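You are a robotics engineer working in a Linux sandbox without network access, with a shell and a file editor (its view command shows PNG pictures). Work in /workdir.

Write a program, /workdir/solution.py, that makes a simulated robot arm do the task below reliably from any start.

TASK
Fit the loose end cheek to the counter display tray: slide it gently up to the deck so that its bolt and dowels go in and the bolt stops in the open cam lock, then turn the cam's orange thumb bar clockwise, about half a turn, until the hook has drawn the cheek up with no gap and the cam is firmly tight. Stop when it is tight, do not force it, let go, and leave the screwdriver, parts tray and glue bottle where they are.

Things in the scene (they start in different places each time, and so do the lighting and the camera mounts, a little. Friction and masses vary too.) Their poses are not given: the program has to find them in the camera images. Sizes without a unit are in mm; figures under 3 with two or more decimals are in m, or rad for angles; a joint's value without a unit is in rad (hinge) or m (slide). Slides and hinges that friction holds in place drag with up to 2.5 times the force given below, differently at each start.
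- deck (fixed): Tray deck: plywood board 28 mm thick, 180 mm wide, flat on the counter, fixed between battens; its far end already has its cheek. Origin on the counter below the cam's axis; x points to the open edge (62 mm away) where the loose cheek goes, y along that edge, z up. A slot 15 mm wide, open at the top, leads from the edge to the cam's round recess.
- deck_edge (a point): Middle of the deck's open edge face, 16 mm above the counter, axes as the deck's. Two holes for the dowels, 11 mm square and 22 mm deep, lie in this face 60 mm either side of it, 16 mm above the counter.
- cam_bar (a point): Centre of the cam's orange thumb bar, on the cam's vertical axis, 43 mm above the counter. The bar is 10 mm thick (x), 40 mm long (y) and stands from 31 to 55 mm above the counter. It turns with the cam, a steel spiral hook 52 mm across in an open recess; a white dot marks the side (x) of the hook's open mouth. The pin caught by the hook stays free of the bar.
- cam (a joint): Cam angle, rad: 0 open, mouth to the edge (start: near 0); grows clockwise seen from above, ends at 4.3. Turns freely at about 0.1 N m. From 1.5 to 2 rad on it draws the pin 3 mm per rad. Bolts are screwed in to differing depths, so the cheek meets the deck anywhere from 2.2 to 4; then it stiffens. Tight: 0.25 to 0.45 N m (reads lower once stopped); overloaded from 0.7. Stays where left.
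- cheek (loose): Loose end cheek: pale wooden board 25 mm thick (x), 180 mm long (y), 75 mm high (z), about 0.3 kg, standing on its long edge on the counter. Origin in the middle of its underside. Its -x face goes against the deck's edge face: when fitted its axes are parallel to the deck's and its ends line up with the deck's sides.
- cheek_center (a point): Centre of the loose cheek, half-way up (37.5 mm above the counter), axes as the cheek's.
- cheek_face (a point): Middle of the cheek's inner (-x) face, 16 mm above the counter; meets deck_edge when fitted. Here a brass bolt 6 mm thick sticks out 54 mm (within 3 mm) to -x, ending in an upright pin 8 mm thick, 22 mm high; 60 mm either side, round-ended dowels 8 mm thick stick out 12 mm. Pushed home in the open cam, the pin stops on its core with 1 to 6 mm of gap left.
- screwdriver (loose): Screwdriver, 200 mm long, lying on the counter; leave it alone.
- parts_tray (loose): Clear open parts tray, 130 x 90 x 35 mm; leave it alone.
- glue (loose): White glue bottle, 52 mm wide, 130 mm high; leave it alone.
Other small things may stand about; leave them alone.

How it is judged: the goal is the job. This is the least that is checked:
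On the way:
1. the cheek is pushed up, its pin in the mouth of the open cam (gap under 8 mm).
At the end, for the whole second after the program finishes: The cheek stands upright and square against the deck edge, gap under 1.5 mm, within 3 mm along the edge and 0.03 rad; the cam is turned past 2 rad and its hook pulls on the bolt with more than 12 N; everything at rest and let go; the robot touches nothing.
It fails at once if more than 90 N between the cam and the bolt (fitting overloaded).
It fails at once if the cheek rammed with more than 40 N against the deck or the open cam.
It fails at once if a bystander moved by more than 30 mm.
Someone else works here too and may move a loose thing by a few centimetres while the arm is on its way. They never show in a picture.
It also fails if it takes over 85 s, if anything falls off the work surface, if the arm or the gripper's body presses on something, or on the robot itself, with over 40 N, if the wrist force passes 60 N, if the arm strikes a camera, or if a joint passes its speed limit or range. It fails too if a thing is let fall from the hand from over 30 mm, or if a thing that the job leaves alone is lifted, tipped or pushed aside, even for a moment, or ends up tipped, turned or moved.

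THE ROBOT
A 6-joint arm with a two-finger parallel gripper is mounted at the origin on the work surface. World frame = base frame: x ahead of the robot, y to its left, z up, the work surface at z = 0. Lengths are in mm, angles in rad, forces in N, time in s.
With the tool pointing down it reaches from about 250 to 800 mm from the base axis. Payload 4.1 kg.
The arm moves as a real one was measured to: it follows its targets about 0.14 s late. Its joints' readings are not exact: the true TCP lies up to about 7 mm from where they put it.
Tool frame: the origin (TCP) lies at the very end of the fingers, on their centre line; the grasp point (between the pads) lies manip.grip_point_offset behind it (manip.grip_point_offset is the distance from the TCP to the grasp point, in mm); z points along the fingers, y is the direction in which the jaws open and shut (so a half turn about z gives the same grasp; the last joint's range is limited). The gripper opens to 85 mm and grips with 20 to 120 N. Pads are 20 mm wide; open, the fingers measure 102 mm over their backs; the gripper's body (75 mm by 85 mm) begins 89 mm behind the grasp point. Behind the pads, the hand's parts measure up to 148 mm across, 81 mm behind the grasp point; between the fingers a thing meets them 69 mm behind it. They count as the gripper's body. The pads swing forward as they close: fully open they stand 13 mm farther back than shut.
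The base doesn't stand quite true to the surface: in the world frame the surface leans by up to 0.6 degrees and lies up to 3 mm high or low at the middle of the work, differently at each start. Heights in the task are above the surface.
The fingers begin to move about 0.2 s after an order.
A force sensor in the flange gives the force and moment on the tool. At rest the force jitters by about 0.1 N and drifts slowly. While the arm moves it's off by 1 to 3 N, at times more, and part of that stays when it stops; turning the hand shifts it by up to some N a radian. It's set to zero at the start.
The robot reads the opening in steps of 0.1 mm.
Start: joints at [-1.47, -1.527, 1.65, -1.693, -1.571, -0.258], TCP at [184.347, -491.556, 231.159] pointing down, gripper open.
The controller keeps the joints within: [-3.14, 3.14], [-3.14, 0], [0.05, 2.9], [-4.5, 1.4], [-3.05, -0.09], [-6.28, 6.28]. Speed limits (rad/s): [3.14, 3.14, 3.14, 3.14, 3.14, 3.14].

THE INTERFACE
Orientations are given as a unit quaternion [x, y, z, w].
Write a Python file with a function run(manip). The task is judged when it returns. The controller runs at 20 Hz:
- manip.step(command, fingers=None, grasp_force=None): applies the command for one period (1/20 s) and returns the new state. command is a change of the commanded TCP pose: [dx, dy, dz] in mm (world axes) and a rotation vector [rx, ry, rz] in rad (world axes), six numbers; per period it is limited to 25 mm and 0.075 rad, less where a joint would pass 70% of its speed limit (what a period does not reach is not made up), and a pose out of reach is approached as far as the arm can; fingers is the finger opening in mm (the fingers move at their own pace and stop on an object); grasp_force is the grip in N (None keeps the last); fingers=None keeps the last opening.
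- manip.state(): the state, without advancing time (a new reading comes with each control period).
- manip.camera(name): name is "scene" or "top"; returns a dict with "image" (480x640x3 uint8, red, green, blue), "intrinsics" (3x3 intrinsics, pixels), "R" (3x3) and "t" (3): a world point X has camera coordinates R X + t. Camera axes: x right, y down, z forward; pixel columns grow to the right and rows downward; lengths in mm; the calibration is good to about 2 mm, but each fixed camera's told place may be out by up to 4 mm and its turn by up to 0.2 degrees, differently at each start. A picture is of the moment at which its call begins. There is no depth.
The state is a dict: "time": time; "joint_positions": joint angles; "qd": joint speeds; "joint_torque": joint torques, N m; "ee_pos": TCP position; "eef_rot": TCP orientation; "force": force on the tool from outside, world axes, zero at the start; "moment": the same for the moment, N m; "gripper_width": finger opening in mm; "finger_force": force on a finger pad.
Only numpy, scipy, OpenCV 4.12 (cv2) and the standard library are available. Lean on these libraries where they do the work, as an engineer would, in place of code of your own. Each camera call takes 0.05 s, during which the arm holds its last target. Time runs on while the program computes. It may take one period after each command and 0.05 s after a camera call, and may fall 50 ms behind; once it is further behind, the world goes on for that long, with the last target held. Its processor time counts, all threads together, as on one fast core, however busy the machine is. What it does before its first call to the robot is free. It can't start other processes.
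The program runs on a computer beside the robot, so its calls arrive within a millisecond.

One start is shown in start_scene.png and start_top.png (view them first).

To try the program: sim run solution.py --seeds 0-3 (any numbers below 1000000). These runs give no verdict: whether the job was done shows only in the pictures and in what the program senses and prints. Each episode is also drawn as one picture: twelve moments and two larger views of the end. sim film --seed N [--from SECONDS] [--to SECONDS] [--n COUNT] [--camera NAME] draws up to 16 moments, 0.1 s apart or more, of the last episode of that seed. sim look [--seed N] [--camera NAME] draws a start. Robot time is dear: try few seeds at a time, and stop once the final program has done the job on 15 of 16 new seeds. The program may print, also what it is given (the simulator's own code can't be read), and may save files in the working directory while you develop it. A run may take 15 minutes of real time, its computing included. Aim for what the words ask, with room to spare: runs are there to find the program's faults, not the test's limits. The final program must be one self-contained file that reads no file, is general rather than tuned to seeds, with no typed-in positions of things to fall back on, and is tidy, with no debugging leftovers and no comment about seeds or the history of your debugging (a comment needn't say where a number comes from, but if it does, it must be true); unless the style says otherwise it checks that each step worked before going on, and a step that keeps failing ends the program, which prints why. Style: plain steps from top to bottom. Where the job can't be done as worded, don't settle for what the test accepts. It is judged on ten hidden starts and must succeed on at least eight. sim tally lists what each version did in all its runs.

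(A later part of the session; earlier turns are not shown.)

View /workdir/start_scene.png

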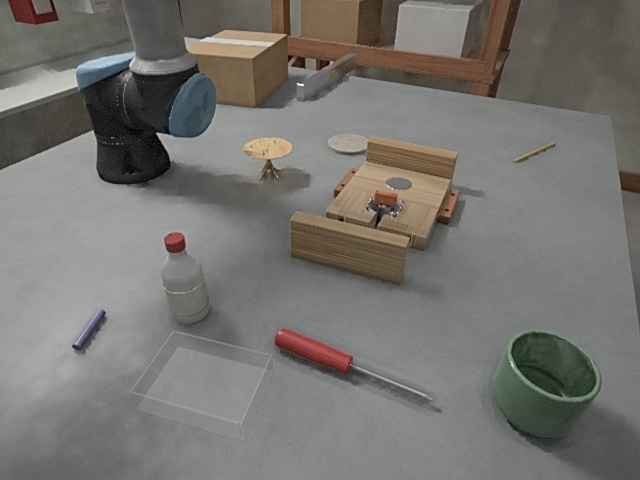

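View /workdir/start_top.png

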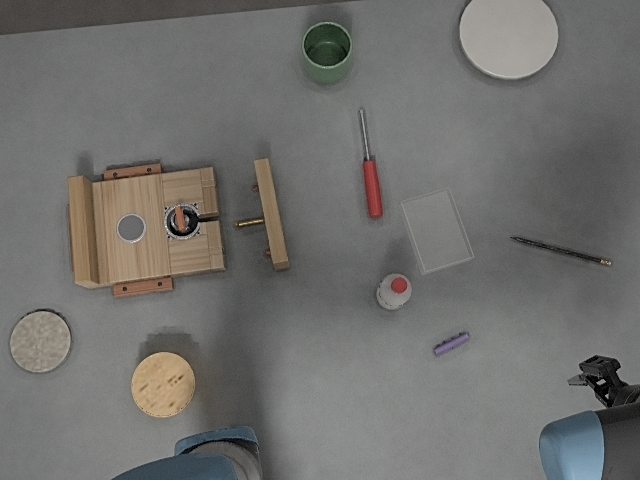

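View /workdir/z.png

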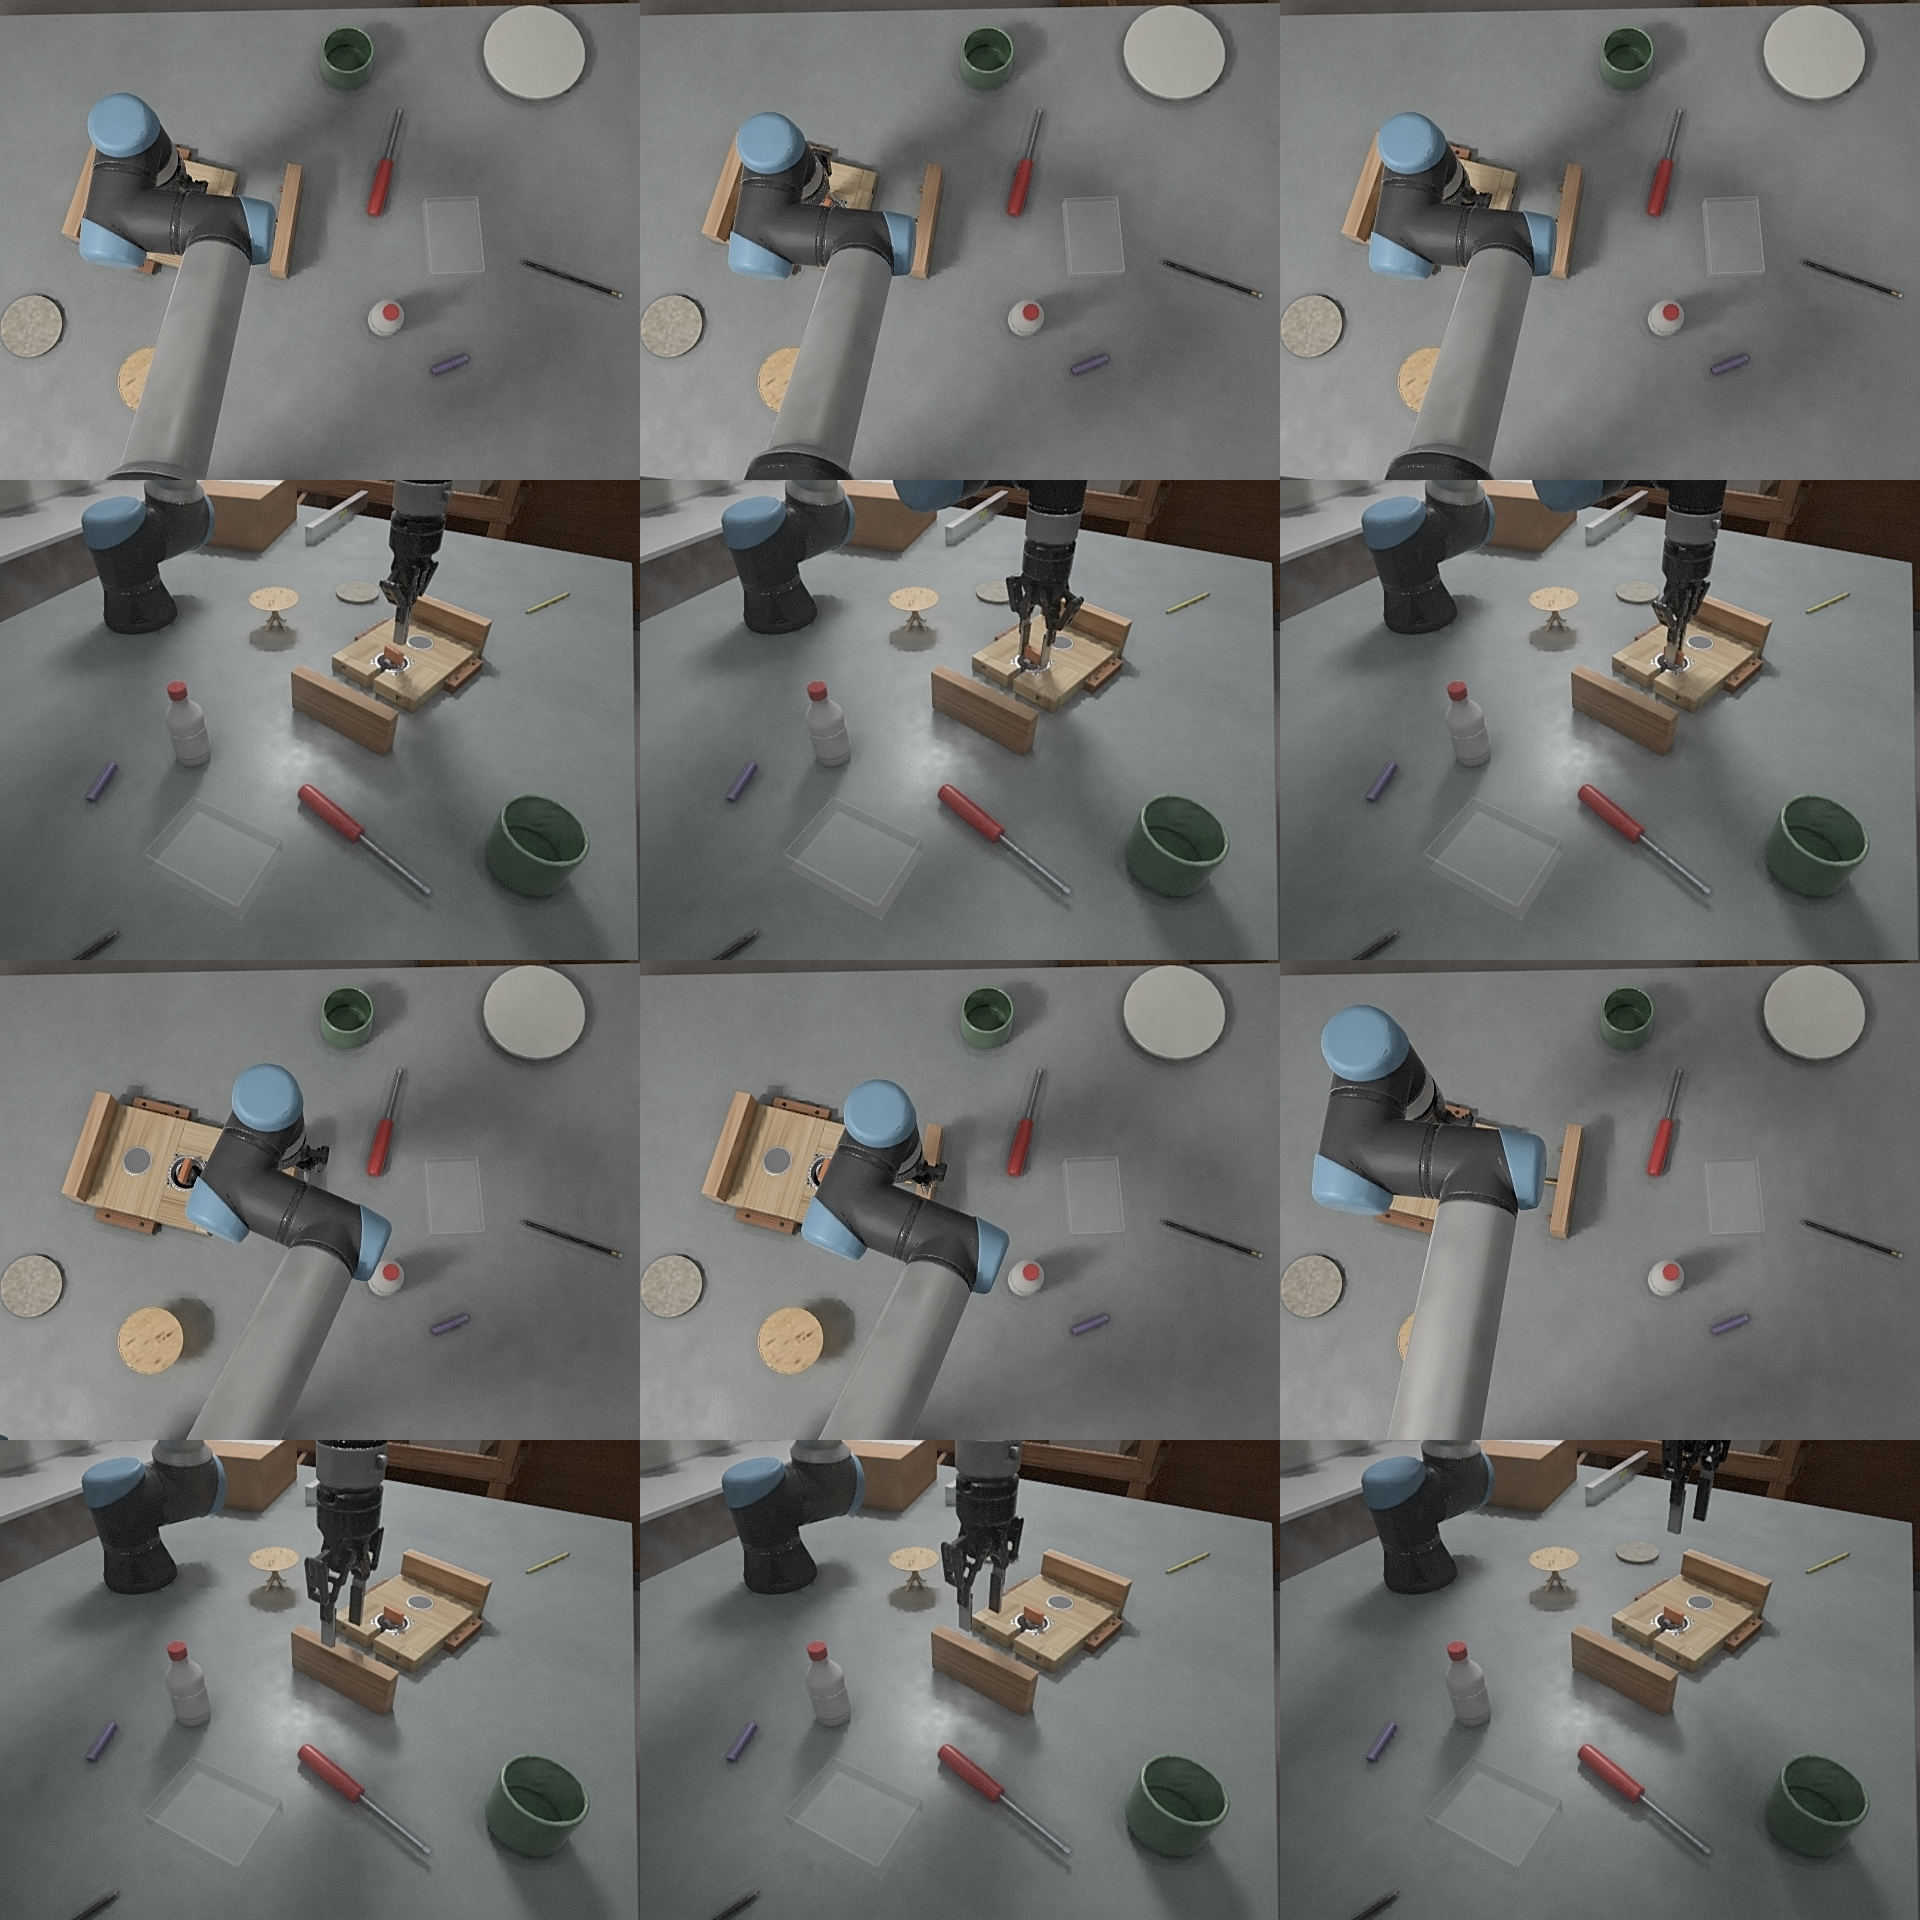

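```bash
cd /workdir; cat > solution.py <<'E'
"""Fit the loose end cheek to the display tray and lock it with the cam.

The cameras find the deck and the cheek. The hand then feels for the cam's thumb bar, which
ties the arm's coordinates to the deck's, slides the cheek home under force control and turns
the cam until the torque shows that it is tight.

Positions are in the deck's frame, in mm. A pose is (x, y, z, yaw, pitch, roll).
"""
import itertools
from collections import namedtuple

import cv2
import numpy as np
from scipy.ndimage import map_coordinates
from scipy.optimize import least_squares
from scipy.spatial.transform import Rotation

# The parts. The deck's length, its far cheek and its battens were measured in the pictures.
Box = namedtuple("Box", "low high frame", defaults=[np.eye(4)])
DECK = [Box((-150, -90, 0), (62, 90, 28)), Box((-175, -90, 0), (-150, 90, 75))]
BATTENS = [Box((-127, 90, 0), (-27, 110, 20)), Box((-127, -110, 0), (-27, -90, 20))]
CHEEK = [Box((-12.5, -90, 0), (12.5, 90, 75))]
CHEEK_THICKNESS = 25
FITTED_X = 62 + CHEEK_THICKNESS / 2  # the cheek's x with no gap left
BAR_THICKNESS, BAR_LENGTH, BAR_TOP = 10, 40, 55

# Heights of the shut fingertips above the counter.
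TRAVEL_Z, OVER_CHEEK_Z, CHEEK_GRIP_Z = 200, 90, 40
OVER_BAR_Z, BAR_GRIP_Z = 64, 35

START_GAP = 68  # the pin is clear of the deck
HOME_GAP = 7.5  # the dowels are in and the pin is in the cam's mouth
PUSH_FORCE = 10
CAM_MIN, CAM_MAX = 2.0, 4.27
TIGHT_RISE, TIGHT_MAX = 0.24, 0.43  # N m: above the cam's free drag, and in all

PERIOD = 0.05
YIELD = np.array([0.02, 0.02, 0.01])  # mm per period and N
CELL = 2.0  # mm per cell of a level map
TRIES = 3


class Failure(Exception):
    """A step did not work."""


def require(condition, reason):
    if not condition:
        raise Failure(reason)


# ---------------------------------------------------------------- geometry

def frame(x=0.0, y=0.0, z=0.0, yaw=0.0, pitch=0.0, roll=0.0):
    T = np.eye(4)
    T[:3, :3] = Rotation.from_euler("ZYX", [yaw, pitch, roll]).as_matrix()
    T[:3, 3] = x, y, z
    return T


def apply(T, points):
    return np.asarray(points, float) @ T[:3, :3].T + T[:3, 3]


def project(P, points):
    h = apply(P, points)
    return h[..., :2] / h[..., 2:]


def placed(boxes, pose):
    return [box._replace(frame=frame(*pose) @ box.frame) for box in boxes]


def within_quarter_turn(angle):
    return (angle + np.pi / 2) % np.pi - np.pi / 2


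def hidden(points, P, boxes):
    """Which of the points a box hides from the camera P."""
    eye = np.linalg.solve(P[:, :3], -P[:, 3])
    result = np.zeros(len(points), bool)
    for box in boxes:
        to_box = np.linalg.inv(box.frame)
        starts = apply(to_box, points)
        rays = apply(to_box, eye) - starts
        a, b = (np.add(box.low, 0.1) - starts) / rays, (np.add(box.high, -0.1) - starts) / rays
        result |= np.minimum(a, b).max(axis=1).clip(min=0) < np.maximum(a, b).min(axis=1)
    return result


def box_edges(boxes):
    """Points along the boxes' edges, and the direction of the edge at each."""
    points, directions = [], []
    for box, axis in itertools.product(boxes, range(3)):
        spans = list(zip(box.low, box.high))
        low, high = spans[axis]
        spans[axis] = np.linspace(low + 4, high - 4, int(8 + (high - low) / 10))
        edge = apply(box.frame, list(itertools.product(*spans)))
        points.extend(edge)
        directions.extend([box.frame[:3, axis]] * len(edge))
    return np.array(points), np.array(directions)


# ---------------------------------------------------------------- seeing

# P is the projection matrix; warmth, red minus blue, tells wood from the grey counter.
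View = namedtuple("View", "P grey warmth")


def look(manip, name, P=None):
    shots = [manip.camera(name) for _ in range(2)]
    rgb = np.mean([shot["image"] for shot in shots], axis=0, dtype=np.float32)
    warmth = rgb[..., 0] - rgb[..., 2]
    if P is None:
        P = shots[0]["intrinsics"] @ np.column_stack([shots[0]["R"], shots[0]["t"]])
    return View(P, cv2.cvtColor(rgb, cv2.COLOR_RGB2GRAY), warmth - np.median(warmth[::4, ::4]))


def wood(view):
    """+1 where the picture has the colour of wood, -1 where it has not."""
    return np.clip((view.warmth - 20) / 10, -1, 1)


def silhouette(view, boxes):
    mask = np.zeros_like(view.grey)
    for box in boxes:
        corners = project(view.P @ box.frame, list(itertools.product(*zip(box.low, box.high))))
        cv2.fillConvexPoly(mask, cv2.convexHull(corners.round().astype(np.int32)), 1)
    return mask


def level_map(image, P, centre, half):
    """The image laid out on the level square that reaches `half` mm either side of `centre`."""
    x, y, z = centre
    grid = np.array([[CELL, 0, x - half], [0, CELL, y - half], [0, 0, z], [0, 0, 1]])
    size = int(2 * half / CELL) + 1
    return cv2.warpPerspective(image, P @ grid, (size, size), flags=cv2.INTER_LINEAR | cv2.WARP_INVERSE_MAP)


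def template_grid(half):
    return np.meshgrid(*[np.arange(-half, half + 1, CELL)] * 2)


def match(evidence, template, yaws):
    """The best pose of a template relative to the centre of a level map."""
    centre = (len(template) - 1) / 2
    results = []
    for yaw in yaws:
        turn = cv2.getRotationMatrix2D((centre, centre), -np.degrees(yaw), 1)
        scores = cv2.matchTemplate(evidence, cv2.warpAffine(template, turn, template.shape), cv2.TM_CCORR)
        _, score, _, corner = cv2.minMaxLoc(scores)
        results.append((score, *(np.array(corner) + centre - (len(evidence) - 1) / 2) * CELL, yaw))
    _, x, y, yaw = max(results)
    return np.array([x, y, 0, yaw, 0, 0])


def search_deck(view):
    """The deck's rough pose, anywhere in front of the robot."""
    middle = -44
    x, y = template_grid(150)
    x = x + middle
    board = (np.abs(y) < 90) & (x > -150) & (x < 62)
    not_wood = (np.hypot(x, y) < 31) | (np.hypot(x + 88, y) < 25) | ((x > 0) & (np.abs(y) < 7.5))
    border = (np.abs(y) < 102) & (x > -20) & (x < 74)
    template = np.select([board & not_wood, board, border], [-2, 1, -2]).astype(np.float32)
    workspace = np.array([500, 0, 28])
    pose = match(level_map(wood(view), view.P, workspace, 420), template, np.arange(-np.pi, np.pi, 0.05))
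    pose[:2] = apply(frame(*pose), (-middle, 0, 0))[:2] + workspace[:2]
    return pose


def search_cheek(view):
    """The cheek's rough pose in front of the deck: where both its foot and its top fall on wood."""
    x, y = template_grid(104)
    board = (np.abs(x) < 12.5) & (np.abs(y) < 90)
    border = (np.abs(x) < 19) & (np.abs(y) < 100)
    template = np.select([board, border], [1, -1]).astype(np.float32)
    evidence = np.where(silhouette(view, DECK + BATTENS), np.minimum(wood(view), 0), wood(view))
    maps = [level_map(evidence, view.P, (170, 0, z), 220) for z in (2, 73)]
    return match(sum(maps), template, np.arange(-0.9, 0.91, 0.03)) + (170, 0, 0, 0, 0, 0)


def shift_onto_wood(view, pose, boxes, reach=14):
    """The pose, slid over the counter until the boxes' silhouette covers the most wood."""
    mask = silhouette(view, placed(boxes, pose))[reach:-reach, reach:-reach]
    corner = cv2.minMaxLoc(cv2.matchTemplate(wood(view), mask, cv2.TM_CCORR))[3]
    pixel = project(view.P, (*pose[:2], 0)) + corner - reach
    x, y, w = np.linalg.solve(view.P[:, [0, 1, 3]], (*pixel, 1))
    return np.array([x / w, y / w, *pose[2:]])


def find_edges(view, pose, boxes, obstacles, reach):
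    """The boxes' visible edge points, their normals in the picture, the pixels of the strongest
    edge within `reach` of each, and whether that is a real edge."""
    points, directions = box_edges(boxes)
    seen = ~hidden(apply(frame(*pose), points), view.P, placed(boxes, pose) + obstacles)
    points, directions = points[seen], directions[seen]
    P = view.P @ frame(*pose)
    pixels = project(P, points)
    along = project(P, points + directions) - pixels
    along /= np.linalg.norm(along, axis=1, keepdims=True)
    normals = along[:, ::-1] * (1, -1)

    # Where a side face shows as a thin strip, only its upper edge can be trusted.
    close = np.linalg.norm(pixels[:, None] - pixels, axis=2) < 5.5
    level_pair = (directions @ directions.T > 0.9) & (np.abs(directions[:, 2]) < 0.5)
    keep = ~(close & level_pair & (points[:, 2:] < points[:, 2] - 1)).any(axis=1)
    points, pixels, along, normals = points[keep], pixels[keep], along[keep], normals[keep]

    offsets = np.arange(-reach, reach + 0.01, 0.125)

    def profile(image, shift):
        at = (pixels[:, None, None] + (offsets + shift)[:, None, None] * normals[:, None, None]
              + np.array([[-1.5], [0], [1.5]]) * along[:, None, None])
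        return map_coordinates(image, [at[..., 1], at[..., 0]], order=1).mean(axis=2)

    strength = (np.abs(profile(view.grey, 0.75) - profile(view.grey, -0.75))
                + 2 * np.abs(profile(view.warmth, 1) - profile(view.warmth, -1)))
    best = strength.argmax(axis=1)
    real = (strength.max(axis=1) > 15) & (best > 0) & (best < len(offsets) - 1)
    return points, normals, pixels + offsets[best, None] * normals, real


def fit(view, pose, boxes, obstacles, what, free=(0, 1, 3)):
    """Adjust the `free` parts of the pose until the boxes' edges lie on the picture's."""
    pose, free = np.array(pose, float), list(free)
    for reach in (4, 3, 2, 1.5, 1.5):
        points, normals, pixels, real = find_edges(view, pose, boxes, obstacles, reach)
        require(real.sum() > 30, f"cannot see the {what}")

        def misfit(values):
            pose[free] = values
            return ((project(view.P @ frame(*pose), points) - pixels) * normals).sum(axis=1)[real]

        result = least_squares(misfit, pose[free], loss="soft_l1", f_scale=0.3, x_scale="jac", ftol=1e-4)
        pose[free] = result.x
    agreement = np.sum(np.abs(result.fun) < 0.8) / len(points)
    require(agreement > 0.45, f"only {agreement:.0%} of the {what}'s edges match the picture")
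    return pose


def locate_cheek(view, guess=None):
    return fit(view, search_cheek(view) if guess is None else guess, CHEEK, DECK, "cheek")


def survey(manip):
    """The deck's frame in the world, the cheek's pose, and both cameras' P in the deck's frame.

    The arm hides the cheek from the top camera while it works, so the scene camera is
    registered here against what the top camera sees.
    """
    top, scene = look(manip, "top"), look(manip, "scene")
    deck = fit(top, search_deck(top), DECK, BATTENS, "deck")
    deck = fit(top, deck, DECK, placed(BATTENS, deck), "deck", free=range(4))
    top = top._replace(P=top.P @ frame(*deck))
    cheek = locate_cheek(top)
    tray = DECK + placed(CHEEK, cheek)
    side = shift_onto_wood(scene, deck * (1, 1, 0, 1, 0, 0), tray + BATTENS)
    position = (deck[:2] + side[:2]) / 2
    side = fit(scene, side, tray, placed(BATTENS, side), "tray", free=range(6))
    return frame(*position, 0, deck[3]), cheek, top.P, scene.P @ frame(*side)


# ---------------------------------------------------------------- moving

class Hand:
    """The gripper, pointing down, in the deck's frame. At yaw 0 the jaws shut along x."""

    def __init__(self, manip, deck):
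        self.manip, self.deck = manip, deck
        self.state = manip.state()
        self.target = self.position()
        # Of two equal grasps, take the one that leaves the last joint room to turn the cam.
        x, y, _ = self.state["ee_pos"]
        swing = np.arctan2(deck[1, 3], deck[0, 3]) - np.arctan2(y, x)
        self.target_yaw = within_quarter_turn(self.jaw_heading() + swing) - swing
        self.bias = np.zeros((3, 4))
        self.zero = np.zeros(4)
        self.readings = []

    def position(self):
        return apply(np.linalg.inv(self.deck), self.state["ee_pos"])

    def jaw_heading(self):
        x, y, _ = Rotation.from_quat(self.state["eef_rot"]).apply((0, 1, 0)) @ self.deck[:3, :3]
        return np.arctan2(y, x)

    def yaw(self):
        return self.target_yaw + within_quarter_turn(self.jaw_heading() - self.target_yaw)

    def correct(self, axis, error):
        """Move the frame's origin to where this coordinate used to read `error`."""
        self.deck[:3, 3] += error * self.deck[:3, axis]
        self.target[axis] -= error

    def step(self, shift=(0, 0, 0), turn=0.0, fingers=None, grip=None):
        self.state = self.manip.step([*self.deck[:3, :3] @ shift, 0, 0, turn], fingers, grip)
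        self.target = self.target + shift
        self.target_yaw += turn
        force = self.state["force"] @ self.deck[:3, :3]
        self.readings.append([1, np.cos(self.yaw()), np.sin(self.yaw()), *force, self.state["moment"][2]])

    def load(self, periods=1):
        """Force (x, y, z) and moment about z on the hand, averaged over the last periods."""
        reading = np.mean(self.readings[-periods:], axis=0)
        return reading[3:] - reading[:3] @ self.bias - self.zero

    def learn_bias(self, first):
        """Fit the sensor's own reading as a sinusoid of yaw, from a turn in free air."""
        readings = np.array(self.readings[first:])
        self.bias = np.linalg.lstsq(readings[:, :3], readings[:, 3:], rcond=None)[0]

    def wait(self, seconds, fingers=None, grip=None):
        for _ in range(round(seconds / PERIOD)):
            self.step(fingers=fingers, grip=grip)

    def tare(self):
        self.wait(0.35)
        self.zero = self.zero + self.load(3)

    def path(self, goal, yaw, speed):
        """The steps of a straight move that starts and ends smoothly."""
        shift, turn = goal - self.target, yaw - self.target_yaw
        cruise = max(np.linalg.norm(shift) / speed, abs(turn) / 1.3, 0.1)
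        weights = np.convolve(np.ones(int(cruise / PERIOD) + 1), np.ones(7))
        return [(shift * share, turn * share) for share in weights / weights.sum()]

    def move(self, x=None, y=None, z=None, yaw=None, speed=200, fingers=None, limit=None):
        """Go there, keeping what is not given. A force over `limit` is a failure."""
        goal = np.array([old if new is None else new for old, new in zip(self.target, (x, y, z))])
        for shift, turn in self.path(goal, self.target_yaw if yaw is None else yaw, speed):
            self.step(shift, turn, fingers)
            if limit and np.linalg.norm(self.load()[:3]) > limit:
                self.step(self.position() - self.target - 2 * shift)
                raise Failure("the hand ran into something")

    def give(self, wanted=(0, 0, 0), slack=0.5):
        """The step that yields to any force more than `slack` away from the wanted one."""
        excess = self.load()[:3] - wanted
        return YIELD * (excess - np.clip(excess, -slack, slack))

    def pinch(self, width, grip, axes, what):
        """Shut the fingers slowly on a thing of this width, yielding along `axes` to centre on it."""
        self.tare()
        opening, calm = self.state["gripper_width"], 0
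        for _ in range(120):
            opening = max(opening - 0.7, 0)
            self.step(self.give() * axes, fingers=opening, grip=grip)
            holding = self.state["finger_force"] > 0.7 * grip
            calm = calm + 1 if holding and np.abs(self.load()[:3] * axes).max() < 2 else 0
            if calm == 3:
                break
        found = self.state["gripper_width"]
        require(holding and abs(found - width) < 3, f"the fingers shut to {found:.1f} mm, not on the {what}")

    def let_go(self, opening):
        for _ in range(30):
            self.step(fingers=opening)
            if self.state["gripper_width"] > opening - 3:
                return
        raise Failure("the fingers did not open")


# ---------------------------------------------------------------- the steps

def retry(step, *args):
    for attempt in range(1, TRIES + 1):
        try:
            return step(*args)
        except Failure as failure:
            if attempt == TRIES:
                raise
            print(f"{step.__name__}: {failure}; trying again")


def feel_bar_height(hand):
    hand.tare()
    while hand.load()[2] < 4:
        require(hand.target[2] > BAR_TOP - 14, "did not touch the top of the cam's bar")
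        hand.step((0, 0, -0.35))
    hand.correct(2, hand.position()[2] - BAR_TOP)
    hand.move(z=OVER_BAR_Z)


def feel_bar_centre(hand, axis, width):
    opening = width + 30
    hand.let_go(opening)
    hand.move(z=BAR_GRIP_Z, speed=60)
    hand.pinch(width, 20, np.eye(3)[axis] + (0, 0, 1), "cam's bar")
    hand.correct(axis, hand.position()[axis])
    hand.let_go(width + 12)
    hand.move(z=OVER_BAR_Z)


def grasp_cheek(hand, scene_P):
    """Get above the cheek, wherever it stands by then, and take it by the middle."""
    hand.let_go(85)
    hand.move(z=OVER_CHEEK_Z - 12)
    for _ in range(4):
        x, y, _, yaw, _, _ = locate_cheek(look(hand.manip, "scene", scene_P))
        moved = np.hypot(*hand.target[:2] - (x, y)) > 5 or abs(hand.target_yaw - yaw) > 0.1
        hand.move(x, y, yaw=yaw)
        if not moved:
            break
    require(not moved, "the cheek does not stay in one place")
    hand.tare()
    hand.move(z=CHEEK_GRIP_Z, speed=60, limit=12)
    hand.wait(0.6, fingers=CHEEK_THICKNESS + 12)
    hand.pinch(CHEEK_THICKNESS, 60, (1, 0, 1), "cheek")


def line_up(hand, scene_P):
    """Slide the held cheek in front of the slot. Returns the hand's x at no gap."""
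    cheek = np.array([*hand.target[:2], 0, hand.target_yaw, 0, 0])
    start = np.array([FITTED_X + START_GAP, 0, 0, 0, 0, 0])
    cheek = locate_cheek(look(hand.manip, "scene", scene_P), cheek)
    for _ in range(4):
        goal = apply(frame(*start) @ np.linalg.inv(frame(*cheek)), hand.target)
        for shift, turn in hand.path(goal, hand.target_yaw - cheek[3], 25 if cheek[0] > start[0] - 40 else 40):
            hand.step(shift + hand.give((0, 0, 1.5)) * (0, 0, 1), turn)
            require(np.linalg.norm(hand.load()[:3]) < 20, "the cheek caught on something")
        hand.wait(0.25)
        cheek = locate_cheek(look(hand.manip, "scene", scene_P), start)
        if abs(cheek[1]) < 0.6 and abs(cheek[3]) < 0.01:
            return hand.target[0] - cheek[0] + FITTED_X
    raise Failure(f"the cheek stays {cheek[1]:.1f} mm and {cheek[3]:.3f} rad out of line")


def push_home(hand, scene_P):
    """Line the cheek up and slide it in, yielding sideways, until it stops."""
    fitted_x = line_up(hand, scene_P)
    stalled = 0
    for _ in range(300):
        gap = hand.position()[0] - fitted_x
        if stalled == 8 or gap < -1:
            break
        resistance = hand.load()[0]
        shift = hand.give((PUSH_FORCE, 0, 1.5))
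        speed = np.interp(gap, (15, 19), (4, 12))
        shift[0] = -speed * PERIOD * np.clip((PUSH_FORCE - resistance) / 4, -1, 1)
        hand.step(shift)
        stalled = stalled + 1 if resistance > PUSH_FORCE - 2 else 0
    for _ in range(8):
        hand.step(hand.give((2, 0, 0)))
    gap = hand.position()[0] - fitted_x
    if gap > HOME_GAP:
        hand.move(x=fitted_x + START_GAP, speed=40, limit=20)
        raise Failure(f"the cheek stopped {gap:.1f} mm short of the deck")
    return gap


def tighten_cam(hand):
    """Turn the bar clockwise until the torque has risen well above the cam's free drag."""
    hand.move(z=BAR_GRIP_Z, speed=60)
    hand.pinch(BAR_THICKNESS, 60, (1, 1, 1), "cam's bar")
    drag, tight, rate = [], TIGHT_MAX, 0.0
    while True:
        angle, torque = -hand.yaw(), hand.load(2)[3]
        if 0.5 < angle < 1.4:
            drag.append(torque)
            tight = min(np.median(drag) + TIGHT_RISE, TIGHT_MAX)
        if torque > tight:
            break
        require(angle < CAM_MAX, f"the cam is at its end with only {torque:.2f} N m")
        cruise = np.interp(angle, (1.6, 2.0), (0.8, 0.4))
        rate = min(rate + 0.1, cruise * np.clip((tight - torque) / 0.18, 0.15, 1))
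        hand.step(hand.give(slack=2), -rate * PERIOD)
    require(angle > CAM_MIN, f"the cam jammed at {angle:.2f} rad")
    return angle, torque


def fit_cheek(manip):
    deck, cheek, top_P, scene_P = retry(survey, manip)
    hand = Hand(manip, deck)
    home = hand.target

    # Feel for the cam's bar: its top, its two ends, then its two sides. The long turn in
    # between shows what the force sensor reads by itself over the cam's whole range.
    hand.wait(PERIOD, fingers=0, grip=20)
    hand.move(0, 0, TRAVEL_Z, yaw=-1.5 * np.pi, speed=300)
    hand.move(z=BAR_TOP + 13, speed=250)
    feel_bar_height(hand)
    feel_bar_centre(hand, 1, BAR_LENGTH)
    first = len(hand.readings)
    hand.move(yaw=0, fingers=BAR_THICKNESS + 30)
    hand.learn_bias(first)
    feel_bar_centre(hand, 0, BAR_THICKNESS)

    # Slide the cheek home.
    hand.move(z=OVER_CHEEK_Z, fingers=85)
    hand.move(*cheek[:2], yaw=cheek[3])
    retry(grasp_cheek, hand, scene_P)
    gap = retry(push_home, hand, scene_P)
    hand.let_go(CHEEK_THICKNESS + 14)
    hand.move(z=OVER_CHEEK_Z)
    cheek = locate_cheek(look(manip, "scene", scene_P), (FITTED_X + gap, 0, 0, 0, 0, 0))
    require(cheek[0] - FITTED_X < 8, f"the cheek slipped back to a gap of {cheek[0] - FITTED_X:.1f} mm")

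    # Lock it.
    hand.move(0, 0, yaw=0, fingers=BAR_THICKNESS + 12)
    angle, torque = tighten_cam(hand)
    hand.let_go(BAR_THICKNESS + 14)
    hand.move(z=TRAVEL_Z)

    # Stand back and check the joint from above.
    hand.move(*(home + hand.target) / 2 + (100, 0, 0), speed=350)
    hand.wait(0.2)
    x, y, _, yaw, _, _ = locate_cheek(look(manip, "top", top_P), (FITTED_X, 0, 0, 0, 0, 0))
    result = f"gap {x - FITTED_X:.1f} mm, {y:.1f} mm along the edge, {yaw:.3f} rad off square"
    require(x - FITTED_X < 1.5 and abs(y) < 3 and abs(yaw) < 0.03, f"the cheek is not seated: {result}")
    print(f"Fitted: {result}; cam at {angle:.2f} rad, {torque:.2f} N m")


def run(manip):
    try:
        fit_cheek(manip)
    except Failure as failure:
        print(f"Stopped: {failure}")
        manip.step([0] * 6, fingers=manip.state()["gripper_width"] + 12)
E
cat > tv.py <<'E'
import pickle,glob,time,sys
import solution as S
from solution import *
cv2.setNumThreads(1)
np.set_printoptions(precision=3,suppress=True,linewidth=200)
class M:
    def __init__(s,d): s.d=d; s.i=0
    def camera(s,n): s.i+=1; return s.d[n][s.i%2]
msgs=[]
def req(c,r):
    if '%' in r: msgs.append(r.split()[1])
    if not c: print('FAIL',r)
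S.require=req
i=[0,1,3];D=[]
for f in sorted(glob.glob('data/*.pkl')):
    m=M(pickle.load(open(f,'rb'))); msgs.clear()
    t=time.process_time(); deck,c,tP,sP=survey(m); t1=time.process_time()
    v=look(m,'scene',sP); c0=search_cheek(v); c1=locate_cheek(v,c0); t2=time.process_time()
    d1=fit(v,np.zeros(6),DECK,BATTENS+placed(CHEEK,c),'deck')
    print(deck[:2,3],c[i],'search',(c0-c)[i],'fit',(c1-c)[i],'deck',d1[i],*msgs,'%.2f %.2f'%(t1-t,t2-t1))
LOG,P=pickle.load(open('logs/exp1.pkl','rb'))
deck,c,tP,sP=survey(M(P['start']))
for k in P:
    v=look(M(P[k]),'scene',sP); c0=search_cheek(v); msgs.clear(); print(k,(c0-c)[i],(locate_cheek(v,c0)-c)[i],msgs)
E
OMP_NUM_THREADS=1 OPENBLAS_NUM_THREADS=1 python3 tv.py
```

```text
[543.259 100.02 ] [152.674  -3.935  -0.039] search [-4.674 -0.065  0.039] fit [-0.143 -0.011 -0.001] deck [0.578 0.099 0.001] 91% 90% 100% 87% 81% 92% 0.46 0.06
[554.541  69.249] [168.765  25.309   0.103] search [-2.765 -1.309  0.017] fit [-0.141 -0.069  0.001] deck [0.177 0.272 0.002] 80% 82% 79% 86% 86% 85% 0.48 0.07
[529.317  66.315] [162.445  13.702  -0.187] search [-2.445 -1.702  0.007] fit [-0.142 -0.244 -0.005] deck [0.378 0.354 0.004] 76% 76% 78% 91% 92% 92% 0.46 0.06
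[516.322  61.322] [145.161  -4.738  -0.147] search [ 0.839 -3.262 -0.033] fit [-0.089 -0.066  0.002] deck [0.506 0.037 0.   ] 76% 75% 82% 89% 93% 84% 0.48 0.07
[565.164  91.075] [144.244  -6.703  -0.196] search [-2.244 -3.297 -0.014] fit [-0.256 -0.27  -0.006] deck [0.375 0.418 0.004] 85% 86% 89% 87% 88% 87% 0.44 0.06
[573.356  79.777] [161.823  -6.617  -0.136] search [-1.823 -1.383  0.016] fit [-0.096 -0.079 -0.002] deck [0.031 0.261 0.002] 70% 75% 74% 93% 98% 88% 0.50 0.07
[552.577 100.327] [152.118  21.829   0.15 ] search [-0.118 -3.829 -0.   ] fit [-0.133  0.082 -0.   ] deck [ 0.992 -0.285 -0.004] 89% 90% 80% 83% 78% 90% 0.45 0.06
[546.18  72.39] [174.691   8.659  -0.069] search [-2.691 -0.659  0.009] fit [-0.231 -0.183 -0.002] deck [0.612 0.847 0.008] 73% 73% 85% 86% 93% 87% 0.44 0.06
[572.398  67.333] [165.457  24.946   0.179] search [-1.457  1.054  0.001] fit [-0.123 -0.022  0.   ] deck [0.375 0.071 0.   ] 81% 80% 72% 98% 96% 96% 0.45 0.06
[534.264  96.886] [171.281  -6.596  -0.055] search [ 2.719  0.596 -0.005] fit [-0.599 -0.164  0.011] deck [1.034 0.339 0.002] 86% 88% 96% 80% 73% 86% 0.48 0.07
[515.487  72.079] [146.196  26.819  -0.155] search [1.804 1.181 0.035] fit [-0.201 -0.199 -0.002] deck [0.315 0.459 0.003] 79% 87% 82% 91% 98% 84% 0.52 0.07
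[578.707  67.283] [159.323 -22.191   0.151] search [-1.323 -3.809 -0.031] fit [-0.11   0.118 -0.001] deck [ 0.41   0.045 -0.   ] 79% 79% 91% 85% 84% 88% 0.47 0.06
start [-2.765 -1.309  0.017] [-0.131 -0.029 -0.   ] ['84%']
cam [-2.765 -1.309  0.017] [-0.157 -0.069  0.   ] ['84%']
ycent [-2.765 -1.309  0.017] [-0.074  0.094  0.   ] ['84%']
xcent [-2.765 -1.309  0.017] [-0.036  0.156 -0.   ] ['84%']
hover [-2.765 -1.309  0.017] [-0.169 -0.035 -0.001] ['84%']
stage [-2.765 -1.309  0.017] [-0.153 -0.057  0.   ] ['84%']
end [-2.765 -1.309  0.017] [-0.172 -0.039 -0.   ] ['85%']
```

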